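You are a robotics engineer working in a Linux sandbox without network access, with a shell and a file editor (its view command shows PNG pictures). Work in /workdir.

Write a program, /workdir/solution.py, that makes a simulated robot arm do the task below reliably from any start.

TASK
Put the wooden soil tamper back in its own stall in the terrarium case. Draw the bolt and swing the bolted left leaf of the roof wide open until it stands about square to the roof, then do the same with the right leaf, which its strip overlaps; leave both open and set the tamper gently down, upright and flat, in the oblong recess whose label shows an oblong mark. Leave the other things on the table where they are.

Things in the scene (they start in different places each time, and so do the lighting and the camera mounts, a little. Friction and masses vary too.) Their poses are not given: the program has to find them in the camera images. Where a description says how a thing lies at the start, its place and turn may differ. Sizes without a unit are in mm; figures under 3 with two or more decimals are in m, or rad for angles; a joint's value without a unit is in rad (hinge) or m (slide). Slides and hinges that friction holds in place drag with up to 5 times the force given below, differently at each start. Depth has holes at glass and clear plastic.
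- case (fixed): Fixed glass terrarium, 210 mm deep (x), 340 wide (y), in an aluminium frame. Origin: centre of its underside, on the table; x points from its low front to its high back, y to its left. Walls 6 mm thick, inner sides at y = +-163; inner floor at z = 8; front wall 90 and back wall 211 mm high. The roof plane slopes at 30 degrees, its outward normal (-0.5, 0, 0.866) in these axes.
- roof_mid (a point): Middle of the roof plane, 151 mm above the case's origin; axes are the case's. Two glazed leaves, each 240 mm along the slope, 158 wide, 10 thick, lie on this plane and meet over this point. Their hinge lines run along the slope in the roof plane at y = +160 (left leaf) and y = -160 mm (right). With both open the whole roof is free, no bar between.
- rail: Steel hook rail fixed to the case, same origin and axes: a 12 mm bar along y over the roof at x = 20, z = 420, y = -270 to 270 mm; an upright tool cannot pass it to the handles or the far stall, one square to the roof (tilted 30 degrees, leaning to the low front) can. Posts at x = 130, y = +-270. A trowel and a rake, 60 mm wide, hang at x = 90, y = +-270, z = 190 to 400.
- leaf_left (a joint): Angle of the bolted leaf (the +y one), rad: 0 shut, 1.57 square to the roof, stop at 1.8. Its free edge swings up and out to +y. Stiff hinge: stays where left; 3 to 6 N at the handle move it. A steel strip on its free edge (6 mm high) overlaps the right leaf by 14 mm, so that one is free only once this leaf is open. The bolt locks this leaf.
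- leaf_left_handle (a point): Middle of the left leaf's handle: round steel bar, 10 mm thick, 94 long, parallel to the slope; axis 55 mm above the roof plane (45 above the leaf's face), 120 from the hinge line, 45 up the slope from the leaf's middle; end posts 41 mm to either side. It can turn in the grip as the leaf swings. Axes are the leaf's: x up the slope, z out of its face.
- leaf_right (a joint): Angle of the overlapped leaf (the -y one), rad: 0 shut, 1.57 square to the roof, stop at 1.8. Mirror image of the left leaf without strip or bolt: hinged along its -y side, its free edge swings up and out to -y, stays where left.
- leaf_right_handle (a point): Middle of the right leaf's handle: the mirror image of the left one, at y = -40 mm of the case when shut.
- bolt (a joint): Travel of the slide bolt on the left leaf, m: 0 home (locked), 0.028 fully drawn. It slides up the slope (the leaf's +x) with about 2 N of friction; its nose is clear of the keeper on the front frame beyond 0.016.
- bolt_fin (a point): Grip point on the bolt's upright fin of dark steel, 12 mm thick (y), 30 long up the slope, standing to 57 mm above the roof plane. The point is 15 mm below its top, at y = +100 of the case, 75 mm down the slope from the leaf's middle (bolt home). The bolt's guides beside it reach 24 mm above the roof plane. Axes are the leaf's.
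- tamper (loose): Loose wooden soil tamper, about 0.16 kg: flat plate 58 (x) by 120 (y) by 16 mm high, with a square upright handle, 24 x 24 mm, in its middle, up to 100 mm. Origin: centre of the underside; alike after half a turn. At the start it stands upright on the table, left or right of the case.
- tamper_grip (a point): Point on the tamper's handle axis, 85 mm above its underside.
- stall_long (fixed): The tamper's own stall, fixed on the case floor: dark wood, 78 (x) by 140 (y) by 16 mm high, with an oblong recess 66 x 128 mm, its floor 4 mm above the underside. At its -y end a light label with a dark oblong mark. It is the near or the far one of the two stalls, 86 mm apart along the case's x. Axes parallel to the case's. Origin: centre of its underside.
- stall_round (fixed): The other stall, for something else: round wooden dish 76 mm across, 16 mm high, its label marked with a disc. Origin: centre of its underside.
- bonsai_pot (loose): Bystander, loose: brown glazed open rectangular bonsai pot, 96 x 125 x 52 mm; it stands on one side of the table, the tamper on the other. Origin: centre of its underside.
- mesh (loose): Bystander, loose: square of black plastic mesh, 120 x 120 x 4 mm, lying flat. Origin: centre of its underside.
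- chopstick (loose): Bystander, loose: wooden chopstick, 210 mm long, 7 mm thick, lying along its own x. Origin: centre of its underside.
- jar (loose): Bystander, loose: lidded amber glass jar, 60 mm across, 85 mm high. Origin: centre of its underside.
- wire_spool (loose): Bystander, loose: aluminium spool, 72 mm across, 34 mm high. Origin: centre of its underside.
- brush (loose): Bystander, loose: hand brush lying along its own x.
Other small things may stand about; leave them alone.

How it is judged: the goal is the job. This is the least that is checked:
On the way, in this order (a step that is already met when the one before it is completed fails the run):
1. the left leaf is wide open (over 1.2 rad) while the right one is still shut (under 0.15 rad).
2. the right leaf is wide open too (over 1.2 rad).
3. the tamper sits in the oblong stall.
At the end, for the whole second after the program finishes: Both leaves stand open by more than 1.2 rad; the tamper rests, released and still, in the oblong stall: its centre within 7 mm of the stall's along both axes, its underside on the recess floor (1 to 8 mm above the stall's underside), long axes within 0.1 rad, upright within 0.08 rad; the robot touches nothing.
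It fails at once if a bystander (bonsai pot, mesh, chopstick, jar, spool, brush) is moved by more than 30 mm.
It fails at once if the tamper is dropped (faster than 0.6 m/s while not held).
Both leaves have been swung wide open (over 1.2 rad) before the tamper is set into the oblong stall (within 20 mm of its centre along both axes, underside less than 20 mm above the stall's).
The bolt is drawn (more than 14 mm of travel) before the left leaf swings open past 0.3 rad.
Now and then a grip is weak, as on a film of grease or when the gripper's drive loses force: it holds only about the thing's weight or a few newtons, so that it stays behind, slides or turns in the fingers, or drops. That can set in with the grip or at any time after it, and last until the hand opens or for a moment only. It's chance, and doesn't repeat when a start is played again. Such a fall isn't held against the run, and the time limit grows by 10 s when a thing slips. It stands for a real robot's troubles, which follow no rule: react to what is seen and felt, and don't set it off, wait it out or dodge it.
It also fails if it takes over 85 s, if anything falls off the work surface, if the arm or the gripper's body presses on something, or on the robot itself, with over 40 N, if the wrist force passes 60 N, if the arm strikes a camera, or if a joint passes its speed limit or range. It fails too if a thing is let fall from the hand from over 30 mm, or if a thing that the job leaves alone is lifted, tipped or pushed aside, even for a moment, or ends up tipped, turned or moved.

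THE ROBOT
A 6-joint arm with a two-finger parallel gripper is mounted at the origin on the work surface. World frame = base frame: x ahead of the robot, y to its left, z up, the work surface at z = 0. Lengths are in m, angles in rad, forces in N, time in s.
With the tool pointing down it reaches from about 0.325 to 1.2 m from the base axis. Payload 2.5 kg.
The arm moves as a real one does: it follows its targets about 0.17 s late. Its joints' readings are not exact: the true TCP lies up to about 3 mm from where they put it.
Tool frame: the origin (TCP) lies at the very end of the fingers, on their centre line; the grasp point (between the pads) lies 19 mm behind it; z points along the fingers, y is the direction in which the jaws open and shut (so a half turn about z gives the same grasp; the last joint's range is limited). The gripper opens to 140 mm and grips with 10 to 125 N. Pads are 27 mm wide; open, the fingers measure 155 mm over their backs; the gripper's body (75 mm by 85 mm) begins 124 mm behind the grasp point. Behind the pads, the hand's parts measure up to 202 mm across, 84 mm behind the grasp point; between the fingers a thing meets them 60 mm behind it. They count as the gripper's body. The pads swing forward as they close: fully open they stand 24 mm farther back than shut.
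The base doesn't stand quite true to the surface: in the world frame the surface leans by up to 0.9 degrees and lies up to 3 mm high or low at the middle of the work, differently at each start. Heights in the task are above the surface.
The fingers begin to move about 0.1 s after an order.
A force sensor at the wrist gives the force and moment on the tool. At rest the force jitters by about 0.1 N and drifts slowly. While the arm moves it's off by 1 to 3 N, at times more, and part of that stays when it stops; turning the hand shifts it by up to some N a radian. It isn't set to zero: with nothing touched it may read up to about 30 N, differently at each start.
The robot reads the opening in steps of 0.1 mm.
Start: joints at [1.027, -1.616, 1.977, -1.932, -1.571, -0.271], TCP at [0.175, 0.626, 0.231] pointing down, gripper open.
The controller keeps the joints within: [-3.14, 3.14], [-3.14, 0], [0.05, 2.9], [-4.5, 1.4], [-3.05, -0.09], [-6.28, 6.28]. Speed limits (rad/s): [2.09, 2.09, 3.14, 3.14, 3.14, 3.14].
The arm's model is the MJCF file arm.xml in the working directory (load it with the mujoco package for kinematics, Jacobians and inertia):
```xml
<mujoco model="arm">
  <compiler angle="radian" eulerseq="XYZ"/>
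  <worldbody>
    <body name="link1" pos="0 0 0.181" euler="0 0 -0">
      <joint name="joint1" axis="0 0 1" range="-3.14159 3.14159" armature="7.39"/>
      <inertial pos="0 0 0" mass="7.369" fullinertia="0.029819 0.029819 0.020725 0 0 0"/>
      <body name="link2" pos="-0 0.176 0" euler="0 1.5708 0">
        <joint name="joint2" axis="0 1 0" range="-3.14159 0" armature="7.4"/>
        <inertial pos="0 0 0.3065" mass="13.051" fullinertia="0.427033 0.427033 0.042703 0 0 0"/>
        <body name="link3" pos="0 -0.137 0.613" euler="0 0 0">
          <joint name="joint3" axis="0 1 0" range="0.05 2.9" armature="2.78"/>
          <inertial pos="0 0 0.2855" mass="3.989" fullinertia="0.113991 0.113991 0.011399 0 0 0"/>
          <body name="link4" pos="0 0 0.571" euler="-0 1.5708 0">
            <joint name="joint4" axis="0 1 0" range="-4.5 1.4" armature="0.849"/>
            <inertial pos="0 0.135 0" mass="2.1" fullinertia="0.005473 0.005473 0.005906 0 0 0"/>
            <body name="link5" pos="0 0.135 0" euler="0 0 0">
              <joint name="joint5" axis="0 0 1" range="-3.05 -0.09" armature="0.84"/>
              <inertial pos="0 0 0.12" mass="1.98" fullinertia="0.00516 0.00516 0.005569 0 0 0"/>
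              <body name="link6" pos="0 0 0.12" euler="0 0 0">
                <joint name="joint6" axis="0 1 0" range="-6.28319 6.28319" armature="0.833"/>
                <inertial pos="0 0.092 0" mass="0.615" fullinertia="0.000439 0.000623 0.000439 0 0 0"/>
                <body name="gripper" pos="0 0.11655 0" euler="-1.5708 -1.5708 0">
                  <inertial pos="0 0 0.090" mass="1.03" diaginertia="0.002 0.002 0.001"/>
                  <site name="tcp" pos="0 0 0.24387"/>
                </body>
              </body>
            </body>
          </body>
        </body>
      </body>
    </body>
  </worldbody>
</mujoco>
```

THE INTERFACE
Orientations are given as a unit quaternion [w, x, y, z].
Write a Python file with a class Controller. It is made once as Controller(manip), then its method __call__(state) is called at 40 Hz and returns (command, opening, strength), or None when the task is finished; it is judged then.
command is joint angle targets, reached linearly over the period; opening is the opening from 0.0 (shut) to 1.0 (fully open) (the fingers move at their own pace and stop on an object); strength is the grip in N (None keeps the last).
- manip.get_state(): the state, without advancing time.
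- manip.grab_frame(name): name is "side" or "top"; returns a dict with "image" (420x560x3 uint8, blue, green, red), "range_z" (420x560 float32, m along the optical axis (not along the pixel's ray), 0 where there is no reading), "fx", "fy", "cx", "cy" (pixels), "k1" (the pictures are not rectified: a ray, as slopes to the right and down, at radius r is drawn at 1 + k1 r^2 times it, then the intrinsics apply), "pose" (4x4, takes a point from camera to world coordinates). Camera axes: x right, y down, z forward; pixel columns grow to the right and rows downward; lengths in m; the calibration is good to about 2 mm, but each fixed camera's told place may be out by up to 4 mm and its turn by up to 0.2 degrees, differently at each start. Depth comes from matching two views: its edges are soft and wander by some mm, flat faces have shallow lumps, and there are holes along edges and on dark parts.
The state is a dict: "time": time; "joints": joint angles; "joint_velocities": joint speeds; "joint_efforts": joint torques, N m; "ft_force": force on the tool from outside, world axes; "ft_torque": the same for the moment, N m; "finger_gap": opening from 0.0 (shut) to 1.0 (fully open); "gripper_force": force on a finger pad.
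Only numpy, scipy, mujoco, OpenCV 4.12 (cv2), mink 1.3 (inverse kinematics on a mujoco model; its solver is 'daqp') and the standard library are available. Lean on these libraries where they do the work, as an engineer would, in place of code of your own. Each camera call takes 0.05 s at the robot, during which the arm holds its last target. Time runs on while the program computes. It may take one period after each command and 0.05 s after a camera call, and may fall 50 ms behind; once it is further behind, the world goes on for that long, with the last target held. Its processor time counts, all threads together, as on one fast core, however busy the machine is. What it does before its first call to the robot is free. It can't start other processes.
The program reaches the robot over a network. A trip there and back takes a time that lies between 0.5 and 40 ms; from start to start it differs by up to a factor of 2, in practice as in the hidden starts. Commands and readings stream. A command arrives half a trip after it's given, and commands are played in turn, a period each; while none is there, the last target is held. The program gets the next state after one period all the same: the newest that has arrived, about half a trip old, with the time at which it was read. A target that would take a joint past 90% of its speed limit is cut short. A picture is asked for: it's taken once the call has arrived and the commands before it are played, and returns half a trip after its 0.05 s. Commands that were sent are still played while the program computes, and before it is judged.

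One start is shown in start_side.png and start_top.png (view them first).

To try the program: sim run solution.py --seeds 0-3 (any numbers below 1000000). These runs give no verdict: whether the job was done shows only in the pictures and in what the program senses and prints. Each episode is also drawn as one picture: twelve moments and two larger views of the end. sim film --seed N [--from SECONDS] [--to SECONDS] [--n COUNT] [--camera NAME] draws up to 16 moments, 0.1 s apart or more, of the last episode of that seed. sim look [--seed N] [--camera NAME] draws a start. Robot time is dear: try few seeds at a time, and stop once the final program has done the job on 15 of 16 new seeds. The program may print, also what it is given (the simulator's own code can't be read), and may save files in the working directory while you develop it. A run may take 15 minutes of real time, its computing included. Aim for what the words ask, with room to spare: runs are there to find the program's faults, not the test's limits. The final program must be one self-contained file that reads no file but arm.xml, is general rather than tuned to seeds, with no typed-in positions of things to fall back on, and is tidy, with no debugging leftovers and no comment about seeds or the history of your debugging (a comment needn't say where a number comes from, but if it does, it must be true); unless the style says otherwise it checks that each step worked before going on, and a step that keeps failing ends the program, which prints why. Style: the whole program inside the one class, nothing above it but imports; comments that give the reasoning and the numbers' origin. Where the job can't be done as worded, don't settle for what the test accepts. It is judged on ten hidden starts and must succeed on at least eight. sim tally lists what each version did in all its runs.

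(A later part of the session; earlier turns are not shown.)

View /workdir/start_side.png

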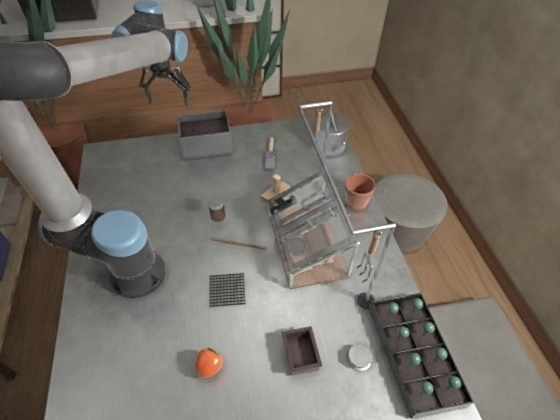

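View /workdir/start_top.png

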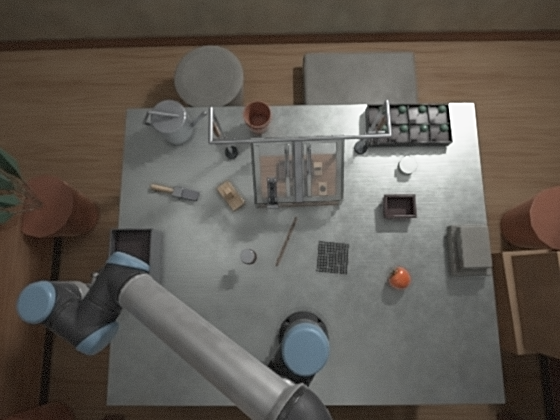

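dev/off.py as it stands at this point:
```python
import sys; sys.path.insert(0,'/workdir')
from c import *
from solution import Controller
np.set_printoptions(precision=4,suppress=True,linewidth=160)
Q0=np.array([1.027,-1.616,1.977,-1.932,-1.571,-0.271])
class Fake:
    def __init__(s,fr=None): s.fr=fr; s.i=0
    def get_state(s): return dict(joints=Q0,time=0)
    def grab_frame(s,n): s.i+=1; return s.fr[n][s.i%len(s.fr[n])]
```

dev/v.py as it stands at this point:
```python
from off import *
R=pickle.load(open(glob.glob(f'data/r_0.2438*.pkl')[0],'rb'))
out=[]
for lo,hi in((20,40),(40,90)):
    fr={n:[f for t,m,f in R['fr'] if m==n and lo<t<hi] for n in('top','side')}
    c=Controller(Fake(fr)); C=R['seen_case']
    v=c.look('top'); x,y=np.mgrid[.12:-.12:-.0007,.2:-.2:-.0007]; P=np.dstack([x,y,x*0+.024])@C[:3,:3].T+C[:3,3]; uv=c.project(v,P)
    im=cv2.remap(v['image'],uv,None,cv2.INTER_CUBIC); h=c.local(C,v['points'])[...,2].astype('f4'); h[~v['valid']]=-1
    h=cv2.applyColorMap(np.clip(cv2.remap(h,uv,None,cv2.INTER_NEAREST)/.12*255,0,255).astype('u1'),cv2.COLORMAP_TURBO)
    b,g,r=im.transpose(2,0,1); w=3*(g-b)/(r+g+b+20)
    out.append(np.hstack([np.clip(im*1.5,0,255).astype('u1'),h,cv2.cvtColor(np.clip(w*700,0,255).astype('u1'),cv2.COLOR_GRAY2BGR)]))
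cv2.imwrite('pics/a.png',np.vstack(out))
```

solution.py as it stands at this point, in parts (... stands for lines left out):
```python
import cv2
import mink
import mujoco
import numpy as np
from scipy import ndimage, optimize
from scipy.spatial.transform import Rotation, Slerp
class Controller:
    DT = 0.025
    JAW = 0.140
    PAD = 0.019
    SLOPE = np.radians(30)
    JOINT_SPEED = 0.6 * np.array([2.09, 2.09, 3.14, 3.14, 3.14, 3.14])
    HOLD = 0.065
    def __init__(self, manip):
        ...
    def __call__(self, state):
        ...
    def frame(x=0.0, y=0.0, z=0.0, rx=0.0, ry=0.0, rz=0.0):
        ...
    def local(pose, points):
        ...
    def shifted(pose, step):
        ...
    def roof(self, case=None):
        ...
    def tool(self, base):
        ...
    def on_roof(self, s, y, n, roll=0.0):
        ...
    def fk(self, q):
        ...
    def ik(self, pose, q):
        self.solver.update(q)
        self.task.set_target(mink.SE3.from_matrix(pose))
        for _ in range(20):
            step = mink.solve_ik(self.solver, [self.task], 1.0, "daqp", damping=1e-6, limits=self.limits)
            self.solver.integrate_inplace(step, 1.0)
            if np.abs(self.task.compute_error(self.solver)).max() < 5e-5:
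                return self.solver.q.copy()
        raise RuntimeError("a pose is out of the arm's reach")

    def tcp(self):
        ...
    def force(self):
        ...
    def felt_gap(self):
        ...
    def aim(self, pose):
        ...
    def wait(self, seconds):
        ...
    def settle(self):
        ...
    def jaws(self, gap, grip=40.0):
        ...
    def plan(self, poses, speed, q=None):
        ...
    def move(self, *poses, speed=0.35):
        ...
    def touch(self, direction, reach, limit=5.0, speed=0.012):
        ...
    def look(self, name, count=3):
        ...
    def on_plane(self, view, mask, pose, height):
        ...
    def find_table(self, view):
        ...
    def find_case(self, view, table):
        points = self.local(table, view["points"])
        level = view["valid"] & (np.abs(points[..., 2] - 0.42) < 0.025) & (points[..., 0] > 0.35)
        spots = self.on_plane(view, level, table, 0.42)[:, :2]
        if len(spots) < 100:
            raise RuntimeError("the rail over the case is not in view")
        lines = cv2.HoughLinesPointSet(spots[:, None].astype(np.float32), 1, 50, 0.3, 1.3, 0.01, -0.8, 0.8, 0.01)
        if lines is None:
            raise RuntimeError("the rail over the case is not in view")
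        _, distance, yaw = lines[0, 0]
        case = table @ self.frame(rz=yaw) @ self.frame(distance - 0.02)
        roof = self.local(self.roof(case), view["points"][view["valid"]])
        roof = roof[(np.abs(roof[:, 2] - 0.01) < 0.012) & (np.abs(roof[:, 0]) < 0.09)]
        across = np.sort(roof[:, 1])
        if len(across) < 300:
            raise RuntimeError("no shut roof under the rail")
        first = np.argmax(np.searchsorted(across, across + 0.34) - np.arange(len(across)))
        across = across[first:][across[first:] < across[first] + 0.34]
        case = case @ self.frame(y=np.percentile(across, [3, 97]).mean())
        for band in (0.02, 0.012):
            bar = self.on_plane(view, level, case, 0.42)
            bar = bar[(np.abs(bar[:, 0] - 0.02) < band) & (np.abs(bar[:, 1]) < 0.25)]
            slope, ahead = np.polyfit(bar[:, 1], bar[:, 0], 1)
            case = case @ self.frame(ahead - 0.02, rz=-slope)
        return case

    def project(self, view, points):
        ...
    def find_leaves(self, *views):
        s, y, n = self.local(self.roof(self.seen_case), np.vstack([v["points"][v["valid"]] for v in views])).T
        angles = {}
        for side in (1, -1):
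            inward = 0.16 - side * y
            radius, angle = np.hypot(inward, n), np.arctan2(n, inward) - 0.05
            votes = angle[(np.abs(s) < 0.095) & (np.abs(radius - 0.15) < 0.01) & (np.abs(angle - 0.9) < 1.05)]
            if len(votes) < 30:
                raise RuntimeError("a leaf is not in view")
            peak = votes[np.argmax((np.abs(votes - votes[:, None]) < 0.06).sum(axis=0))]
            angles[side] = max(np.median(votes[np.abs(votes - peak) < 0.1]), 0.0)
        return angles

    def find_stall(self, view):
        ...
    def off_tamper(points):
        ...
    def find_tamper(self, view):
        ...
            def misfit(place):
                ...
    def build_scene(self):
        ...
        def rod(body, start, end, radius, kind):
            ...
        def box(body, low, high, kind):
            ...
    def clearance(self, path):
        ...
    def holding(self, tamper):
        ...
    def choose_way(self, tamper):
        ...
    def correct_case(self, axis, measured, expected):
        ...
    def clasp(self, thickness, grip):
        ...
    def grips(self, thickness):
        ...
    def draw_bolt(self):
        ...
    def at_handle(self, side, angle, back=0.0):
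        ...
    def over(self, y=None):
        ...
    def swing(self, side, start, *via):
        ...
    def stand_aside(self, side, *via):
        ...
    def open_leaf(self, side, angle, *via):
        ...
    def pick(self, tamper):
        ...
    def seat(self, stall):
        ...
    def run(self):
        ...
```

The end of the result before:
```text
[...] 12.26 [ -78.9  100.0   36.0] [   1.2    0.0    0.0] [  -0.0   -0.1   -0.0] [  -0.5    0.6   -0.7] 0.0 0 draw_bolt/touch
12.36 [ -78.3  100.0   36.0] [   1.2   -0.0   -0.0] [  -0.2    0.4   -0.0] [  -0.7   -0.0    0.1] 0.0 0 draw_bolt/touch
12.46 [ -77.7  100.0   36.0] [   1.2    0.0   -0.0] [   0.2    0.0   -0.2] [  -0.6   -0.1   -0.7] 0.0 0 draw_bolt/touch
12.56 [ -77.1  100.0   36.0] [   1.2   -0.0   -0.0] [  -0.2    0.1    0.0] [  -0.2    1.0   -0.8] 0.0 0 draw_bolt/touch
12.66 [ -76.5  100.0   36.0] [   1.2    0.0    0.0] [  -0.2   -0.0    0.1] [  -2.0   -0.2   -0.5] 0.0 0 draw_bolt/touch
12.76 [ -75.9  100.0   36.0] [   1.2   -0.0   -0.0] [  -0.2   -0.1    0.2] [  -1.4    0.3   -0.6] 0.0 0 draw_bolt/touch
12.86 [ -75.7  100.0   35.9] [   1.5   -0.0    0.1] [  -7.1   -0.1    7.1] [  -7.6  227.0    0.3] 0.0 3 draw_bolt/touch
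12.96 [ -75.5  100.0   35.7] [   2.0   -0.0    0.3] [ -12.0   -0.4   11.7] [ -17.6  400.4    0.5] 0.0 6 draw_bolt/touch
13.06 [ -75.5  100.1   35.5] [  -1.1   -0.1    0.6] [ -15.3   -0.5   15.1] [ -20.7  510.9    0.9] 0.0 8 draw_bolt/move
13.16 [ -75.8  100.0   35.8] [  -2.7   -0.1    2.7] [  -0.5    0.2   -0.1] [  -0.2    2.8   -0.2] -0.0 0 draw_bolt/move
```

```bash
cd /workdir; cat > solution.py <<'E'
import cv2
import mink
import mujoco
import numpy as np
from scipy import ndimage, optimize
from scipy.spatial.transform import Rotation, Slerp


class Controller:
    """Draws the bolt, opens both leaves of the terrarium and sets the tamper in its stall.

    The top camera finds things relative to the case. Camera and arm can disagree by more than the
    4 mm of play in the recess, so the hand feels the bolt's fin in three directions and corrects
    the case's place: `seen_case` is where the camera puts it, `case` where the arm finds it.

    Poses are 4x4 matrices. Roof coordinates are s (up the slope), y, and n (out of the roof).
    `side` is +1 for the left, -1 for the right. Sizes come from the task's description unless a
    comment says otherwise. Actions are generators that yield once per control period; a step that
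    cannot be done raises RuntimeError, which ends the program with its message.
    """

    DT = 0.025
    JAW = 0.140  # full opening
    PAD = 0.019  # from the finger tips back to the grasp point
    WRIST = 0.36042  # from the finger tips back to link6, about which the sensor was found to take moments
    JOINT_SPEED = 0.6 * np.array([2.09, 2.09, 3.14, 3.14, 3.14, 3.14])
    SLOPE = np.radians(30)
    OPEN = 1.6  # the hand's arc: a little past square, as the bar rolls back between the pads
    OPEN_ENOUGH = 1.38  # a leaf seen at less than this is swung again
    HOLD = 0.065  # grip height on the tamper: low, so that it can slide some way and still be held
    SEATED = 0.012  # recess floor over the table: 8 mm of case floor and 4 mm of stall
    # Where the plate crosses an open leaf, case x and z. The leaf's edge is 0.31 high under it;
    # farther back is the rail, farther forward the wrist comes too close to the arm's base.
    CROSS_X, CROSS_Z = -0.10, 0.36

    def __init__(self, manip):
        self.manip = manip
        self.model = mujoco.MjModel.from_xml_path("arm.xml")
        self.data = mujoco.MjData(self.model)
        self.solver = mink.Configuration(self.model)
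        self.task = mink.FrameTask("tcp", "site", position_cost=1.0, orientation_cost=0.3)
        self.limits = [mink.ConfigurationLimit(self.model)]
        self.scene = self.build_scene()
        self.case = self.seen_case = self.empty_case = None
        self.state = manip.get_state()
        self.q = np.array(self.state["joints"])
        self.target = self.fk(self.q)
        self.gap, self.grip = self.JAW, 40.0
        self.zero = np.zeros(6)
        self.job = self.run()

    def __call__(self, state):
        self.state = state
        try:
            next(self.job)
        except StopIteration:
            return None
        except RuntimeError as error:
            print(f"Stopped at {state['time']:.1f} s: {error}.")
            return None
        return self.q.copy(), self.gap / self.JAW, self.grip

    # ---------------------------------------------------------------- the job

    def run(self):
        view = self.look("top")
        self.case = self.seen_case = self.find_case(view)
        tamper = self.find_tamper(view)
        if tamper is None:
            raise RuntimeError("no upright tamper in view")

        yield from self.draw_bolt()
        yield from self.open_leaf(1, 0.0)
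        yield from self.open_leaf(-1, 0.0, self.over(), self.over(0.05))
        yield from self.stand_aside(-1)
        for side, angle in self.find_leaves().items():
            if angle < self.OPEN_ENOUGH:
                yield from self.open_leaf(side, angle, self.over_handle(side, angle))
                yield from self.stand_aside(-1)

        self.empty_case = self.look("top")
        stall = self.find_stall(self.empty_case)
        for _ in range(4):
            yield from self.bring(tamper, stall)
            tamper = self.find_tamper(self.look("top", 5))
            if tamper is None:
                yield from self.stand_aside(-np.sign(self.local(self.case, self.tcp())[1]))
                tamper = self.find_tamper(self.look("top", 5))
            if tamper is None:
                raise RuntimeError("the tamper has toppled or is hidden")
            if self.is_seated(tamper, stall):
                break
            print("The tamper is not in its recess.")
        else:
            raise RuntimeError("the tamper would not go into its recess")
        if min(self.find_leaves().values()) < 1.25:
            raise RuntimeError("a leaf no longer stands open")
        print("Done: both leaves stand open and the tamper sits in its stall.")

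    def is_seated(self, tamper, stall):
        """On the rim the plate lies 12 mm higher; with one edge on it, at least 6 mm and tilted."""
        return (np.abs(tamper[:2, 3] - stall).max() < 0.007 and tamper[2, 3] < self.SEATED + 0.005
                and np.hypot(*tamper[:2, 2]) < 0.07 and abs(tamper[0, 1]) < 0.1)

    # ---------------------------------------------------------------- bolt

    def draw_bolt(self):
        """Draws the bolt, and on the way fixes the case's n, y and s by touch."""
        up_slope, _, normal = self.roof()[:3, :3].T
        top = 0.057 + self.PAD  # grasp point's n when the finger tips rest on the fin
        self.gap = 0.0
        yield from self.move(self.on_roof(-0.04, 0.22, 0.18), self.on_roof(-0.07, 0.1, top + 0.04),
                             self.on_roof(-0.075, 0.1, top + 0.013))
        if not (yield from self.touch(-normal, 0.028, 3.0, 0.008)):
            raise RuntimeError("the top of the bolt's fin is not where it was seen")
        self.correct_case(2, 0.057)
        yield from self.move(self.on_roof(-0.075, 0.1, top + 0.003))

        for _ in range(3):
            # The finger tips stay 8 mm above the bolt's guides.
            yield from self.jaws(0.04)
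            yield from self.move(self.on_roof(-0.075, 0.1, 0.051), speed=0.1)
            if not (yield from self.clasp(0.012, 50.0)):
                continue
            self.correct_case(1, 0.1)
            # The bolt need not start quite home, so this pull ends well short of its 28 mm.
            yield from self.touch(up_slope, 0.02, 13.0, 0.012)
            yield from self.wait(0.2)
            yield from self.jaws(0.03)
            yield from self.move(self.on_roof(-0.095, 0.1, 0.055), speed=0.1)
            yield from self.jaws(0.0)
            if self.felt_gap() < 0.003:  # the fingers shut where the fin stood: it has moved
                break
            print("The bolt stayed behind.")
        else:
            raise RuntimeError("the bolt does not come")

        # Push it to its stop with the shut fingers; 13 N is more than its worst friction, 10 N.
        # There the tips are half a fin and half a pad below the grip point of the drawn bolt.
        stop = -0.075 + 0.028 - 0.015 - 0.0135
        if not (yield from self.touch(up_slope, 0.033, 13.0, 0.007)):
            raise RuntimeError("the bolt's stop was not felt")
        if abs(self.local(self.roof(), self.contact)[0] - stop) > 0.012:
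            raise RuntimeError("the bolt jams short of its stop")
        self.correct_case(0, stop)
        yield from self.move(self.on_roof(-0.083, 0.1, 0.055), self.on_roof(-0.075, 0.1, 0.11), speed=0.15)

    def correct_case(self, axis, expected):
        """Shifts the case along a roof axis so that the last contact has the expected coordinate."""
        error = self.local(self.roof(), self.contact)[axis] - expected
        self.case = self.shifted(self.case, error * self.roof()[:3, axis])

    # ---------------------------------------------------------------- leaves

    def open_leaf(self, side, angle, *via):
        for _ in range(3):
            if (yield from self.swing(side, angle, *via)):
                return
            yield from self.stand_aside(side)
            angle = self.find_leaves()[side]
            print(f"Lost the handle; the leaf stands at {angle:.2f} rad.")
            if angle > self.OPEN_ENOUGH:
                return
            via = [self.over_handle(side, angle)]
        raise RuntimeError(f"the {'left' if side > 0 else 'right'} leaf does not come open")

    def swing(self, side, start, *via):
        """Swings a leaf open from `start` and lets go. True if the bar stayed in the fingers."""
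        bar = 0.009  # the pads give: the 10 mm bar reads 9.3 mm at 10 N and 6.5 mm at 70 N
        self.gap = 0.04
        yield from self.move(*via, self.at_handle(side, start, 0.055), self.at_handle(side, start), speed=0.3)
        held = yield from self.clasp(bar, 70.0)
        give, angle = self.target[:3, 3] - self.at_handle(side, start)[:3, 3], start
        periods = int((0.6 + 2.0 * (self.OPEN - start)) / self.DT)
        for share in (1 - np.cos(np.linspace(0, np.pi, periods))) / 2:
            # The stiffest hinge takes 30 N; the wrist may take 60.
            held = held and self.grips(bar) and np.linalg.norm(self.force()) < 48
            if not held:
                break
            angle = start + share * (self.OPEN - start)
            # Hinge friction acts only along the arc, so force along the hinge or the radius is
            # path error: yield to what exceeds the moving sensor's 3 N.
            leaf = (self.roof() @ self.frame(rx=-side * angle))[:3, :3]
            for axis in (leaf[:, 0], leaf @ [0, -side * 0.120, 0.055] / 0.132):
                push = self.force() @ axis
                give += axis * (push - np.clip(push, -3, 3)) * 0.0005 * self.DT
            self.aim(self.shifted(self.at_handle(side, angle), give))
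            yield
        yield from self.wait(0.25 if held else 0.0)
        held = held and self.grips(bar)
        yield from self.jaws(0.04)
        yield from self.move(self.at_handle(side, angle, 0.055), speed=0.3)
        return held

    def at_handle(self, side, angle, back=0.0):
        """Tool pose with the bar 5 mm deep in the pads, or `back` from there.

        The hand rolls half as far as the leaf, which keeps its knuckles off the leaf's free edge.
        """
        s, y, n, _ = self.frame(y=side * 0.16, rx=-side * angle) @ [0.045, -side * 0.12, 0.055, 1]
        return self.on_roof(s, y, n, -side * angle / 2) @ self.frame(z=0.005 - back)

    def over_handle(self, side, angle):
        return self.over(self.local(self.case, self.at_handle(side, angle, 0.055)[:3, 3])[1])

    def over(self, y=None):
        """Tool pose in the lane that clears open leaves (n = 0.17) and the rail (s = 0.15)."""
        return self.on_roof(0.04, self.local(self.case, self.target[:3, 3])[1] if y is None else y, 0.23)

    def stand_aside(self, side, *via):
        """Takes the arm out of the top camera's view of the case."""
        yield from self.move(*via, self.over(), self.over(side * 0.35))
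        yield from self.wait(0.15)

    # ---------------------------------------------------------------- tamper

    def bring(self, tamper, stall):
        """One try at taking the tamper to its stall; ends with the hand empty and aside."""
        handle = 0.024
        way = self.choose_way(tamper)
        self.gap = 0.05
        yield from self.move(self.over(self.local(self.case, way[0][:3, 3])[1]), *way[1:])
        # 30 N carries the tamper's 1.6 N easily, yet lets it slide before a bump overloads the wrist.
        if (yield from self.clasp(handle, 30.0)):
            yield from self.move(way[-2], speed=0.12)
            yield from self.wait(0.15)
        way_out = way[-3::-1]
        if self.grips(handle):
            if self.in_case(tamper[:3, 3]):
                way_out = way_out[:1]
            else:
                way_out.append(self.holding_at(self.CROSS_X, stall[1], self.CROSS_Z))
            # Straight down from 0.14, over the front wall. Fast only to 0.08: a tamper that
            # has slid in the fingers hangs up to 50 mm low.
            for self.q in self.plan([*way_out, self.holding_at(*stall, 0.14), self.holding_at(*stall, 0.08)], 0.3):
                self.target = self.fk(self.q)
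                yield
                if not self.grips(handle) and abs(self.local(self.case, self.target[:3, 3])[1]) < 0.05:
                    break
            if self.grips(handle):
                yield from self.seat(stall)
            way_out = [self.target @ self.frame(z=-0.04)]
        yield from self.jaws(0.05)
        yield from self.stand_aside(-np.sign(tamper[1, 3]) or 1, *way_out)

    def seat(self, stall):
        """Lowers the held tamper until it stands, feeling for the recess if it meets the rim."""
        up = self.case[:3, 2]
        floor = self.holding_at(*stall, self.SEATED)[:3, 3]
        if (yield from self.touch(-up, 0.046, 4.0, 0.03)):
            return  # it stands too early, so it has slid in the fingers: the camera must judge

        # Odds for where the recess really is. A try fits with 3 mm of error, 1 less than the play.
        places = np.mgrid[-12:13, -12:13].reshape(2, -1).T * 0.001
        odds = np.exp(-np.linalg.norm(places, axis=1) / 0.003)
        fits = np.abs(places - places[:, None]).max(axis=2) < 0.0035
        spot = np.zeros(2)
        for tries_left in range(5, -1, -1):
            reach = (self.target[:3, 3] - floor) @ up + 0.007
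            landed = yield from self.touch(-up, reach, 3.0, 0.012)
            if not landed or (self.contact - floor) @ up < 0.006 or not tries_left:
                return
            # It rests on the rim, and the side that carries it is the side that overhangs.
            support = yield from self.feel_support()
            print(f"On the rim, carried at {np.round(support * 1000)} mm from the plate's centre.")
            overhang = (spot - places) * np.sign(support) > 0.0035
            odds *= np.where((overhang & (np.abs(support) > [0.012, 0.03])).any(axis=1), 1.0, 0.1)
            odds *= np.abs(spot - places).max(axis=1) > 0.0035
            step = places[np.argmax(fits @ odds)] - spot
            length = max(np.linalg.norm(step), 1e-6)
            along = self.case[:3, :2] @ step / length
            if (yield from self.touch(along, length, 3.0, 0.01)):
                # A wall: the plate is in the recess after all, and hangs low in the fingers.
                yield from self.move(self.shifted(self.target, -0.002 * along))
                yield from self.touch(-up, 0.015, 3.0, 0.012)
                return
            spot = spot + step

    def feel_support(self):
        """Where on the plate (x, y) the load acts, from the wrench pressed down and 3 mm higher."""
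        up = self.case[:3, 2]
        yield from self.settle()
        for _ in range(3):
            pressed = self.zero
            yield from self.touch(-up, 0.003, 5.0, 0.004, back_off=0.0)
            yield from self.settle()
            if (self.zero - pressed)[:3] @ up > 3.0:
                break
        pressed = self.zero
        yield from self.move(self.shifted(self.target, 0.004 * up))
        yield from self.settle()
        force, moment = (pressed - self.zero).reshape(2, 3) @ self.case[:3, :3]
        wrist = (self.holding(np.eye(4)) @ [0, 0, -self.WRIST, 1])[:3]
        moment += np.cross(wrist, force)
        return np.array([-moment[1], moment[0]]) / max(force[2], 1.0)

    def holding(self, tamper):
        """Tool pose that holds a tamper: tilted like the roof, to pass the rail with it upright."""
        return self.tool(tamper @ self.frame(z=self.HOLD, ry=-self.SLOPE))

    def holding_at(self, x, y, z):
        return self.holding(self.case @ self.frame(x, y, z))

    @staticmethod
    def in_case(point):
        return abs(point[0]) < 0.105 and abs(point[1]) < 0.17

    def choose_way(self, tamper):
        """Tool poses from the crossing height down to the grip; backwards, they lift the tamper out.

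        The hand may lean to either long side of the plate, and may swerve away from the case. The
        way with most room wins; a short turn and a small swerve break ties.
        """
        side, inside = np.sign(tamper[1, 3]), self.in_case(tamper[:3, 3])
        best, best_score = None, -np.inf
        for turn in (0.0, np.pi):
            stand = tamper @ self.frame(rz=turn)
            for swerve in (0.0,) if inside else (0.0, 0.04, 0.08):
                way = [self.frame(self.CROSS_X, 0.0 if inside else side * (0.31 + swerve), self.CROSS_Z),
                       self.shifted(stand, [-swerve / 2, side * swerve, 0.14]),
                       self.shifted(stand, [0, 0, 0.09]), stand]  # straight up past the 85 mm jar
                way = [self.holding(self.case @ pose) for pose in way]
                try:
                    room = self.clearance(self.plan(way[1:], 0.35, self.plan(way[:1], 1.0)[-1]))
                except RuntimeError:
                    continue
                score = room + 0.005 * stand[0, 0] - 0.02 * swerve
                if room > -0.004 and score > best_score:  # the shapes are at least that oversize
                    best, best_score = way, score
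        if best is None:
            raise RuntimeError("there is no room for the hand at the tamper")
        return best

    def build_scene(self):
        """Rough shapes for checking room: what moves with the wrist, and what it could strike."""
        spec = mujoco.MjSpec.from_file("arm.xml")
        moving, obstacle = 1, 2

        def rod(group, body, start, end, radius):
            body.add_geom(type=mujoco.mjtGeom.mjGEOM_CAPSULE, fromto=[*start, *end], size=[radius, 0, 0], group=group)

        def box(group, body, corner, opposite):
            body.add_geom(type=mujoco.mjtGeom.mjGEOM_BOX, pos=np.add(corner, opposite) / 2,
                          size=np.abs(np.subtract(opposite, corner)) / 2, group=group)

        # The links' radii and the half-open hand's width are estimates.
        rod(obstacle, spec.body("link1"), (0, 0, -0.18), (0, 0, 0.02), 0.09)
        rod(obstacle, spec.body("link1"), (0, 0, 0), (0, 0.2, 0), 0.08)
        rod(obstacle, spec.body("link2"), (0, 0, 0), (0, 0, 0.613), 0.06)
        rod(moving, spec.body("link4"), (0, -0.02, 0), (0, 0.135, 0), 0.055)
        rod(moving, spec.body("link5"), (0, 0, -0.03), (0, 0, 0.12), 0.05)
        rod(moving, spec.body("link6"), (0, -0.02, 0), (0, 0.2, 0), 0.05)
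        hand = spec.body("gripper")
        box(moving, hand, (-0.02, -0.08, 0.09), (0.02, 0.08, 0.175))
        box(moving, hand, (-0.014, -0.035, 0.175), (0.014, 0.035, 0.244))
        held = np.linalg.inv(self.holding(np.eye(4)))
        plate = hand.add_body(pos=spec.site("tcp").pos + held[:3, 3],
                              quat=Rotation.from_matrix(held[:3, :3]).as_quat(scalar_first=True))
        box(moving, plate, (-0.025, -0.056, 0), (0.025, 0.056, 0.016))  # trimmed: it may start against a wall

        case = spec.worldbody.add_body(name="case", mocap=True)
        roof = case.add_body(pos=[0, 0, 0.151], euler=[0, -self.SLOPE, 0])
        rod(obstacle, case, (0.02, -0.27, 0.42), (0.02, 0.27, 0.42), 0.006)  # rail
        box(obstacle, case, (-0.105, -0.17, 0), (-0.099, 0.17, 0.09))  # front wall
        box(obstacle, case, (0.099, -0.17, 0), (0.105, 0.17, 0.211))  # back wall
        box(obstacle, roof, (-0.12, 0.175, 0.04), (-0.02, 0.217, 0.08))  # bolt on the open leaf
        for side in (1, -1):
            box(obstacle, case, (-0.105, side * 0.163, 0), (0.105, side * 0.17, 0.09))  # side wall, foot
            box(obstacle, roof, (-0.12, side * 0.16, -0.1), (0.12, side * 0.175, 0.175))  # its top, open leaf
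            box(obstacle, roof, (-0.002, side * 0.175, 0.115), (0.092, side * 0.22, 0.125))  # handle
            box(obstacle, case, (0.08, side * 0.24, 0.19), (0.14, side * 0.3, 0.42))  # trowel or rake
            rod(obstacle, case, (0.02, side * 0.27, 0.42), (0.13, side * 0.27, 0.42), 0.006)  # rail's arm
            rod(obstacle, case, (0.13, side * 0.27, 0), (0.13, side * 0.27, 0.42), 0.008)  # post
        model = spec.compile()
        pairs = [(a, b) for a in np.flatnonzero(model.geom_group == moving)
                 for b in np.flatnonzero(model.geom_group == obstacle)]
        return model, mujoco.MjData(model), pairs

    def clearance(self, path):
        """Least room along a joint path; more than 30 mm counts as 30."""
        model, data, pairs = self.scene
        data.mocap_pos[0] = self.case[:3, 3]
        data.mocap_quat[0] = Rotation.from_matrix(self.case[:3, :3]).as_quat(scalar_first=True)
        least = 0.03
        for q in path[::2]:
            data.qpos[:] = q
            mujoco.mj_kinematics(model, data)
            least = min(least, *(mujoco.mj_geomDistance(model, data, a, b, 0.03, None) for a, b in pairs))
        return least

    # ---------------------------------------------------------------- seeing

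    def look(self, name, count=3):
        """A few frames averaged, with each pixel's ray and point in world coordinates."""
        shots = [self.manip.grab_frame(name) for _ in range(count)]
        view = dict(shots[0])
        view["image"] = np.mean([shot["image"] for shot in shots], axis=0, dtype=np.float32)
        depths = np.array([shot["range_z"] for shot in shots])
        hits = (depths > 0).sum(axis=0)
        view["valid"] = hits > count / 2
        row, column = np.indices(hits.shape)
        x, y, scale = (column - view["cx"]) / view["fx"], (row - view["cy"]) / view["fy"], 1.0
        for _ in range(3):
            scale = 1 / (1 + view["k1"] * (x * x + y * y) * scale ** 2)
        view["rays"] = np.dstack([x * scale, y * scale, np.ones_like(x)]) @ view["pose"][:3, :3].T
        view["points"] = view["pose"][:3, 3] + view["rays"] * (depths.sum(axis=0) / np.maximum(hits, 1))[..., None]
        return view

    def project(self, view, points):
        seen = self.local(view["pose"], points)
        slopes = seen[..., :2] / seen[..., 2:]
        slopes *= 1 + view["k1"] * (slopes ** 2).sum(axis=-1, keepdims=True)
        return (slopes * [view["fx"], view["fy"]] + [view["cx"], view["cy"]]).astype(np.float32)

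    def on_plane(self, view, pixels, pose, height):
        """Where the pixels' rays meet z = height of a frame, in that frame; free of depth noise."""
        eye, rays = self.local(pose, view["pose"][:3, 3]), view["rays"][pixels] @ pose[:3, :3]
        return eye + rays * ((height - eye[2]) / rays[..., 2:])

    def find_table(self, view):
        points = view["points"][::3, ::3][view["valid"][::3, ::3]]
        points = points[np.abs(points[:, 2]) < 0.03]
        basis, near = np.c_[points[:, :2], np.ones(len(points))], slice(None)
        for band in (0.012, 0.008, 0.005, 0.004):
            plane = np.linalg.lstsq(basis[near], points[near, 2], rcond=None)[0]
            near = np.abs(basis @ plane - points[:, 2]) < band
        return self.frame(z=plane[2], rx=plane[1], ry=-plane[0])

    def find_case(self, view):
        """The rail, the one long bar at 420 mm, gives turn and x; the shut roof's middle gives y."""
        table = self.find_table(view)
        points = self.local(table, view["points"])
        level = view["valid"] & (np.abs(points[..., 2] - 0.42) < 0.025) & (points[..., 0] > 0.35)
        spots = self.on_plane(view, level, table, 0.42)[:, None, :2].astype(np.float32)
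        lines = cv2.HoughLinesPointSet(spots, 1, 50, 0.3, 1.3, 0.01, -0.8, 0.8, 0.01) if len(spots) else None
        if lines is None:
            raise RuntimeError("the rail over the case is not in view")
        _, distance, turn = lines[0, 0]
        case = table @ self.frame(rz=turn) @ self.frame(distance - 0.02)

        s, y, n = self.local(self.roof(case), view["points"][view["valid"]]).T
        y = np.sort(y[(np.abs(n - 0.01) < 0.012) & (np.abs(s) < 0.09)])
        if len(y) < 300:
            raise RuntimeError("there is no shut roof under the rail")
        ends = np.searchsorted(y, y + 0.34)
        first = np.argmax(ends - np.arange(len(y)))  # the fullest stretch as wide as the case
        case = case @ self.frame(y=np.percentile(y[first:ends[first]], [3, 97]).mean())

        for band in (0.02, 0.012):
            bar = self.on_plane(view, level, case, 0.42)
            bar = bar[(np.abs(bar[:, 0] - 0.02) < band) & (np.abs(bar[:, 1]) < 0.25)]
            slope, ahead = np.polyfit(bar[:, 1], bar[:, 0], 1)
            case = case @ self.frame(ahead - 0.02, rz=-slope)
        return case

    def find_leaves(self):
        """Each leaf's angle, voted by the points of the frame bar along its free edge."""
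        points = np.vstack([view["points"][view["valid"]] for view in map(self.look, ("top", "side"))])
        s, y, n = self.local(self.roof(self.seen_case), points).T
        angles = {}
        for side in (1, -1):
            inward = 0.16 - side * y
            radius = np.hypot(inward, n)
            angle = np.arctan2(n, inward) - 0.01 / 0.15  # the outer face is 10 mm off the hinge's plane
            votes = angle[(np.abs(s) < 0.095) & (np.abs(radius - 0.15) < 0.01) & (angle > -0.15) & (angle < 1.95)]
            if len(votes) < 30:
                raise RuntimeError("a leaf is not in view")
            peak = votes[np.argmax((np.abs(votes - votes[:, None]) < 0.06).sum(axis=0))]
            angles[side] = max(np.median(votes[np.abs(votes - peak) < 0.1]), 0.0)
        return angles

    def find_stall(self, view):
        """The oblong stall's x, y in the case, from its label: flat and crisp, it casts no shadow.

        Measured in rectified pictures: labels are 54 x 34 mm and lie on the floor, 90 mm to -y of
        the stall's centre; the oblong mark is 8 x 24 mm, the disc 22 mm across.
        """
        x, y = np.mgrid[-0.09:0.09:0.001, -0.15:0.13:0.001]
        floor = np.dstack([x, y, np.full_like(x, 0.009)]) @ self.seen_case[:3, :3].T + self.seen_case[:3, 3]
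        plan = cv2.remap(np.log(view["image"].mean(axis=2) + 10), self.project(view, floor), None, cv2.INTER_CUBIC)
        u, v = np.mgrid[-32:33, -22:23]
        label = (np.abs(u) <= 27) & (np.abs(v) <= 17)
        oblong, disc = (
            cv2.matchTemplate(plan, cv2.GaussianBlur(np.float32(label - 3.0 * mark), (0, 0), 2.0), cv2.TM_CCOEFF_NORMED)
            for mark in ((np.abs(u) <= 4) & (np.abs(v) <= 12), np.hypot(u, v) <= 11))
        oblong *= oblong > disc
        row, column = np.unravel_index(np.argmax(oblong), oblong.shape)
        if oblong[row, column] < 0.55:
            raise RuntimeError("no label with an oblong mark is in view")
        return np.array([x[row + 32, 0], y[0, column + 22] + 0.09])

    def find_tamper(self, view):
        """Pose in the case's frame of the tamper standing on the table or in the case, or None."""
        blue, green, red = view["image"].transpose(2, 0, 1)
        wood = 3 * (green - blue) / (red + green + blue + 20)  # near 0 on grey, over 0.12 on the tamper
        x, y, z = self.local(self.seen_case, view["points"]).transpose(2, 0, 1)
        tops = (view["valid"] & (x < 0.13) & (np.abs(y) < 0.75) & (z > 0.065) & (z < 0.14)
                & (wood > 0.08) & (red - green < 1.6 * (green - blue)))
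        blobs, count = ndimage.label(tops)
        sizes = np.bincount(blobs.ravel())
        # The handle's top covers some 40 pixels. Try the most wood-coloured such patches.
        handles = [blob for blob in range(1, count + 1) if 12 <= sizes[blob] <= 150]
        for blob in sorted(handles, key=lambda blob: -wood[blobs == blob].mean())[:4]:
            pose = self.fit_tamper(view, blobs == blob, wood, z)
            if pose is not None:
                return pose
        return None

    def fit_tamper(self, view, top, wood, heights):
        """Fits the tamper's shape around a handle's top; None if it does not explain the picture.

        On the table it stands flat, and its colour outlines it more sharply than depth does. In the
        case the floor is wooden too and it may lie askew on a stall, so all six freedoms are
        fitted to how far the heights rise above those of the empty case.
        """
        x, y, z = self.on_plane(view, top, self.seen_case, np.percentile(heights[top], 70)).mean(axis=0)
        inside = self.in_case((x, y)) and self.empty_case is not None
        ground = self.on_plane(view, slice(None), self.seen_case, 0.02)
        near = (np.hypot(ground[..., 0] - x, ground[..., 1] - y) < 0.09) & view["valid"] & (heights < 0.14)
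        if inside:
            empty = self.local(self.seen_case, self.empty_case["points"])[..., 2]
            near &= self.empty_case["valid"] & ((empty < 0.035) | top)
            empty = np.minimum(empty[near], 0.035)
        near = np.nonzero(near)

        def pose_of(p):
            return self.frame(p[0], p[1], rz=p[2]) @ (self.frame(z=p[3], rx=p[4], ry=p[5]) if inside else np.eye(4))

        def misfit(p):
            # Slices through plate and handle, bottom to top, with edges as soft as the camera's.
            pose, cover, drawn = pose_of(p), 0.0, empty if inside else 0.0
            for level in (0.0, 0.016, 0.044, 0.072, 0.1):
                cut = self.on_plane(view, near, self.seen_case @ pose, level)
                half = (0.029, 0.06) if level < 0.02 else (0.012, 0.012)
                share = (1 - np.tanh((np.abs(cut[:, :2]) - half).max(axis=1) / 0.005)) / 2
                cover = np.maximum(cover, share)
                drawn = drawn + share * np.maximum(cut @ pose[2, :3] + pose[2, 3] - drawn, 0)
            if inside:
                return drawn - heights[near]
            basis = np.c_[cover, np.ones_like(cover)]
            return basis @ np.linalg.lstsq(basis, wood[near], rcond=None)[0] - wood[near]

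        rest, scale = ([0.018, 0, 0], [0.01, 0.1, 0.1]) if inside else ([], [])
        start = min(([x, y, turn, *rest] for turn in np.arange(-1.5, 1.6, 0.3)), key=lambda p: np.sum(misfit(p) ** 2))
        fit = optimize.least_squares(misfit, start, x_scale=[0.01, 0.01, 0.2, *scale], max_nfev=20,
                                     loss="soft_l1", f_scale=0.004 if inside else 0.05)
        signal = np.mean((heights[near] - empty) ** 2) if inside else wood[near].var()
        print("fit", inside, np.round(fit.x, 4), np.mean(fit.fun ** 2) / signal)
        return pose_of(fit.x) if np.mean(fit.fun ** 2) < 0.35 * signal else None

    # ---------------------------------------------------------------- feeling

    def tcp(self):
        return self.fk(self.state["joints"])[:3, 3]

    def force(self):
        return self.state["ft_force"] - self.zero[:3]

    def felt_gap(self):
        return self.state["finger_gap"] * self.JAW

    def grips(self, thickness):
        return abs(self.felt_gap() - thickness) < 0.006

    def settle(self):
        """Waits for the arm to rest and takes the wrist's reading there as zero."""
        yield from self.wait(0.2)
        for _ in range(40):
            if np.abs(self.state["joint_velocities"]).max() < 0.01:
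                break
            yield
        readings = []
        for _ in range(5):
            readings.append(np.r_[self.state["ft_force"], self.state["ft_torque"]])
            yield
        self.zero = np.mean(readings, axis=0)

    def touch(self, direction, reach, limit, speed, back_off=0.0005):
        """Creeps until something pushes back with `limit` N. If so: True, and `contact` is the TCP.

        The arm is stiff (some 25 N/mm) and its target runs 0.17 s ahead, so contact is made at a
        few mm/s and the target is pulled back to the contact at once.
        """
        yield from self.settle()
        start = self.target
        for travel in np.arange(0, reach + 0.2 * speed, speed * self.DT):
            self.aim(self.shifted(start, min(travel, reach) * direction))
            yield
            if -self.force() @ direction > limit:
                self.contact = self.tcp()
                self.aim(self.shifted(start, ((self.contact - start[:3, 3]) @ direction - back_off) * direction))
                return True
        return False

    def clasp(self, thickness, grip):
        """Closes softly while the hand centres itself on the thing, then grips. True if it has it."""
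        yield from self.settle()
        self.grip = 10.0
        across, calm = self.target[:3, 1], 0
        for _ in range(100):
            self.gap = max(self.gap - 0.08 * self.DT, 0.0)
            yield
            push = self.force() @ across
            self.aim(self.shifted(self.target, across * np.clip(push * 0.0005, -0.012, 0.012) * self.DT))
            calm = calm + 1 if self.felt_gap() < thickness + 0.001 and abs(push) < 2.5 else 0
            if calm > 4:
                break
        self.gap, self.grip = 0.0, grip
        yield from self.wait(0.25)
        self.contact = self.tcp()
        return self.grips(thickness)

    def jaws(self, gap):
        """Orders an opening and waits until the fingers stand still."""
        self.gap = gap
        yield from self.wait(0.2)
        seen = []
        while len(seen) < 5 or (len(seen) < 80 and np.ptp(seen[-5:]) > 0.0003):
            seen.append(self.felt_gap())
            yield

    # ---------------------------------------------------------------- moving

    def wait(self, seconds):
        for _ in range(round(seconds / self.DT)):
            yield

    def aim(self, pose):
        self.q, self.target = self.ik(pose, self.q), pose

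    def move(self, *poses, speed=0.35):
        for self.q in self.plan(poses, speed):
            yield
        self.target = poses[-1]

    def plan(self, poses, speed, q=None):
        """Joint targets, one per period, along straight lines through the poses."""
        q = self.q if q is None else q
        start, path, times = self.fk(q), [q], [0.0]
        for end in poses:
            turn = Rotation.from_matrix([start[:3, :3], end[:3, :3]])
            line = end[:3, 3] - start[:3, 3]
            count = int(max(np.linalg.norm(line) / 0.02, (turn[0].inv() * turn[1]).magnitude() / 0.1)) + 1
            shares = np.arange(1, count + 1) / count
            for share, rotation in zip(shares, Slerp([0, 1], turn)(shares).as_matrix()):
                pose = self.shifted(start, share * line)
                pose[:3, :3] = rotation
                path.append(self.ik(pose, path[-1]))
                times.append(times[-1] + max(np.linalg.norm(line) / count / speed, 1e-4,
                                             np.max(np.abs(path[-1] - path[-2]) / self.JOINT_SPEED)))
            start = end
        # Two running means, 7 periods to either side in all, ease the ends and round the corners.
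        ticks = np.arange(-7, times[-1] / self.DT + 8) * self.DT
        path = np.array([np.interp(ticks, times, joint) for joint in np.transpose(path)]).T
        for width in (11, 5):
            path = ndimage.uniform_filter1d(path, width, axis=0, mode="nearest")
        return path

    def fk(self, q):
        self.data.qpos[:] = q
        mujoco.mj_kinematics(self.model, self.data)
        pose = np.eye(4)
        pose[:3, :3] = self.data.site("tcp").xmat.reshape(3, 3)
        pose[:3, 3] = self.data.site("tcp").xpos
        return pose

    def ik(self, pose, q):
        self.solver.update(q)
        self.task.set_target(mink.SE3.from_matrix(pose))
        for _ in range(20):
            step = mink.solve_ik(self.solver, [self.task], 1.0, "daqp", damping=1e-6, limits=self.limits)
            self.solver.integrate_inplace(step, 1.0)
            if np.abs(self.task.compute_error(self.solver)).max() < 5e-5:
                return self.solver.q.copy()
        raise RuntimeError("a pose is out of the arm's reach")

    # ---------------------------------------------------------------- geometry

    @staticmethod
    def frame(x=0.0, y=0.0, z=0.0, rx=0.0, ry=0.0, rz=0.0):
        pose = np.eye(4)
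        pose[:3, :3] = Rotation.from_euler("xyz", [rx, ry, rz]).as_matrix()
        pose[:3, 3] = x, y, z
        return pose

    @staticmethod
    def local(pose, points):
        return (points - pose[:3, 3]) @ pose[:3, :3]

    @staticmethod
    def shifted(pose, step):
        pose = pose.copy()
        pose[:3, 3] += step
        return pose

    def roof(self, case=None):
        return (self.case if case is None else case) @ self.frame(z=0.151, ry=-self.SLOPE)

    def tool(self, grasp):
        """TCP pose with the grasp point at a frame's origin, fingers down its z, jaws along its y."""
        return grasp @ self.frame(z=-self.PAD, rx=np.pi)

    def on_roof(self, s, y, n, roll=0.0):
        return self.tool(self.roof() @ self.frame(s, y, n, rx=roll))
E
cat > dev/v.py <<'E'
from off import *
import time
for s in range(12):
    c=Controller(Fake(load(s))); v=c.look('top'); c.case=c.seen_case=C=c.find_case(v)
    t=time.time(); tp=c.find_tamper(v); print(s,time.time()-t)
R=pickle.load(open(glob.glob(f'data/r_0.2438*.pkl')[0],'rb'))
fr=lambda lo,hi:{n:[f for t,m,f in R['fr'] if m==n and lo<t<hi] for n in('top','side')}
c=Controller(Fake(fr(20,40))); c.seen_case=R['seen_case']; c.empty_case=c.look('top'); st=c.find_stall(c.empty_case); print(st,c.find_leaves())
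c.manip=Fake(fr(40,90)); t=time.time(); tp=c.find_tamper(c.look('top')); print(c.is_seated(tp,st),time.time()-t,c.find_leaves())
E
python dev/v.py
cat > dev/reach.py <<'E'
from off import *
rng=np.random.default_rng(0); c=Controller(Fake()); res=[]
for i in range(300):
    cx,cy,cz=rng.uniform(.5,.66),rng.uniform(-.16,.16),rng.uniform(-.2,.2); c.case=c.frame(cx,cy,rz=cz); c.q=Q0.copy(); c.target=c.fk(Q0)
    while 1:
        sd=rng.choice([-1,1]); tp=np.linalg.inv(c.case)@c.frame(rng.uniform(.36,.6),sd*rng.uniform(.25,.48),rz=rng.uniform(0,np.pi))
        if abs(tp[1,3])>.26 or (abs(tp[1,3])>.22 and tp[0,3]<-.15): break
    stall=np.array([rng.choice([-.043,.043]),rng.uniform(-.012,.012)]); ph='';mx=0
    def go(*p,sp=.35):
        global mx
        P=c.plan(p,sp); c.q=P[-1]; c.target=p[-1]; mx=max(mx,P[:,2].max()); return P
    try:
        ph='bolt'; go(c.on_roof(-0.04, 0.22, 0.18), c.on_roof(-0.07, 0.1, .116),c.on_roof(-0.075, 0.1, .089),c.on_roof(-.095,.1,.055),c.on_roof(-0.075, 0.1, 0.11))
        ph='L'; go(c.at_handle(1,0,.055),*[c.at_handle(1,a) for a in np.linspace(0,1.6,6)],c.at_handle(1,1.6,.055))
        ph='R'; go(c.over(),c.over(.05),c.at_handle(-1,0,.055),*[c.at_handle(-1,a) for a in np.linspace(0,1.6,6)],c.at_handle(-1,1.6,.055)); go(c.over(),c.over(-.35))
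        ph='way'; way=c.choose_way(tp)
        ph='app'; P=go(c.over(c.local(c.case, way[0][:3, 3])[1]), *way[1:]); r0=c.clearance(P[-30:]); go(way[-2])
        ph='carry'; P=go(*way[-3::-1],c.holding_at(c.CROSS_X,stall[1],c.CROSS_Z),c.holding_at(*stall,.14),c.holding_at(*stall,.08),sp=.3); r=c.clearance(P); T=len(P)/40
        go(c.holding_at(*stall,.012)); ph='out'; go(c.target@c.frame(z=-.04),c.over(),c.over(.35))
        res.append((r0,r,T,mx))
        if min(r,r0)<.008: print('tight',np.array([cx,cy,cz]),tp[:2,3],np.arctan2(tp[1,0],tp[0,0]).round(2),stall,round(r0,3),round(r,3))
    except RuntimeError as e: print(ph,e,np.array([cx,cy,cz]),tp[:2,3],np.arctan2(tp[1,0],tp[0,0]).round(2),stall)
print(len(res),np.percentile(res,[0,5,50,95,100],axis=0))
E
python dev/reach.py
```

```text
fit False [ 0.0024 -0.4402 -0.5604] 0.04253237915262946
0 0.09377622604370117
fit False [-0.0691  0.4862  0.855 ] 0.04878893987621007
1 0.1375596523284912
fit False [-0.1504 -0.2362  0.2737] 0.06120732366530527
2 0.10560202598571777
fit False [-0.0446  0.3716  0.6831] 0.04708867643838808
3 0.13135099411010742
fit False [-0.044  -0.275  -0.1281] 0.042469113082043354
4 0.12348079681396484
fit False [-0.0668  0.3755  0.4078] 0.04897296910253576
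5 0.14240407943725586
fit False [-0.0466 -0.4104 -0.3515] 0.03378216088167165
6 0.11046719551086426
fit False [-0.0598 -0.427  -0.1633] 0.04661864433553763
7 0.12859606742858887
fit False [-0.1835 -0.4415 -0.7351] 0.053512035064617255
8 0.09728717803955078
fit False [-0.1132 -0.3577  0.7384] 0.05810092372208434
9 0.14740991592407227
fit False [-0.0211 -0.4211 -0.3957] 0.05295491405148536
10 0.10149788856506348
fit False [-0.0811 -0.4824  1.5323] 0.05483662174443928
11 0.07925868034362793
[0.043 0.004] {1: np.float64(1.5682972943135565), -1: np.float64(1.5124165001182017)}
fit True [0.0375 0.0039 0.0132 0.012  0.0053 0.015 ] 0.03567540640025178
True 0.14226126670837402 {1: np.float64(1.5700608176596904), -1: np.float64(1.5126977404960749)}
tight [ 0.5461 -0.0279  0.1272] [0.0897 0.3543] 1.61 [0.043  0.0023] 0.007 0.025
way there is no room for the hand at the tamper [0.6169 0.0218 0.16  ] [-0.1097  0.3202] 0.57 [-0.043   0.0036]
way there is no room for the hand at the tamper [ 0.5423  0.1159 -0.0917] [-0.0713  0.2732] 2.9 [ 0.043  -0.0079]
way there is no room for the hand at the tamper [ 0.5686  0.1079 -0.1942] [-0.1604  0.2302] 0.82 [0.043  0.0103]
way there is no room for the hand at the tamper [0.6147 0.1319 0.1769] [-0.1502  0.2369] 0.37 [0.043  0.0085]
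tight [ 0.5671  0.1561 -0.0338] [-0.1725  0.2681] 0.89 [-0.043   0.0035] 0.007 0.02
way there is no room for the hand at the tamper [ 0.5331  0.0352 -0.1944] [-0.003   0.2744] 1.04 [-0.043 -0.003]
way there is no room for the hand at the tamper [0.5034 0.0201 0.1427] [-0.0128  0.2725] 1.05 [-0.043  -0.0117]
way there is no room for the hand at the tamper [ 0.6324 -0.0012 -0.0256] [-0.0766  0.3163] 0.87 [ 0.043  -0.0108]
tight [ 0.5016  0.0908 -0.0464] [-0.1291  0.2793] 1.21 [ 0.043  -0.0116] 0.017 0.0
tight [ 0.5864 -0.1371 -0.0611] [ 0.0257 -0.2922] 1.57 [ 0.043  -0.0073] 0.007 -0.0
tight [0.5948 0.0825 0.0144] [-0.1518  0.304 ] 0.31 [0.043  0.0037] 0.005 0.029
way there is no room for the hand at the tamper [ 0.6002  0.0165 -0.0445] [-0.0297  0.3236] 1.22 [0.043  0.0003]
way there is no room for the hand at the tamper [0.5126 0.0663 0.1613] [0.035  0.4064] 0.67 [-0.043   0.0062]
way there is no room for the hand at the tamper [0.5235 0.1185 0.0021] [0.0667 0.336 ] 2.97 [-0.043  0.008]
tight [0.5543 0.134  0.085 ] [-0.086   0.3382] 0.93 [ 0.043  -0.0113] 0.0 0.0
tight [ 0.5302  0.1264 -0.1386] [ 0.1188 -0.3744] 2.77 [-0.043  -0.0081] 0.015 0.0
way there is no room for the hand at the tamper [ 0.5188 -0.0887  0.1634] [-0.0148 -0.2655] 2.88 [-0.043   0.0022]
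way there is no room for the hand at the tamper [ 0.5325 -0.013  -0.1019] [ 0.0288 -0.2778] 2.89 [0.043  0.0064]
way there is no room for the hand at the tamper [ 0.6361 -0.0223 -0.0639] [-0.0797  0.2875] 3.11 [ 0.043 -0.004]
way there is no room for the hand at the tamper [ 0.5315 -0.0387 -0.0655] [ 0.0772 -0.3462] 2.8 [-0.043  -0.0111]
way there is no room for the hand at the tamper [0.6189 0.1518 0.1014] [-0.0036  0.2938] 1.29 [-0.043  -0.0016]
way there is no room for the hand at the tamper [ 0.505  -0.0904  0.086 ] [0.1224 0.3361] 3.03 [-0.043  -0.0049]
tight [ 0.5549 -0.1003  0.0979] [-0.0674 -0.2606] -0.05 [ 0.043  -0.0117] 0.002 0.002
way there is no room for the hand at the tamper [ 0.517  -0.0311  0.0655] [0.0721 0.3662] 3.01 [ 0.043  -0.0087]
way there is no room for the hand at the tamper [0.6345 0.1295 0.0101] [-0.0623  0.2766] 0.05 [ 0.043  -0.0016]
way there is no room for the hand at the tamper [ 0.505   0.1373 -0.1832] [-0.1106  0.3036] 1.17 [0.043 0.004]
tight [0.5676 0.0167 0.1055] [0.0522 0.3323] 0.17 [-0.043  -0.0015] -0.003 0.0
281 [[-0.003  -0.0003  3.275   2.4868]
 [ 0.0175  0.0288  3.35    2.5439]
 [ 0.03    0.03    3.55    2.6715]
 [ 0.03    0.03    3.875   2.7944]
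 [ 0.03    0.03    4.175   2.8362]]
```

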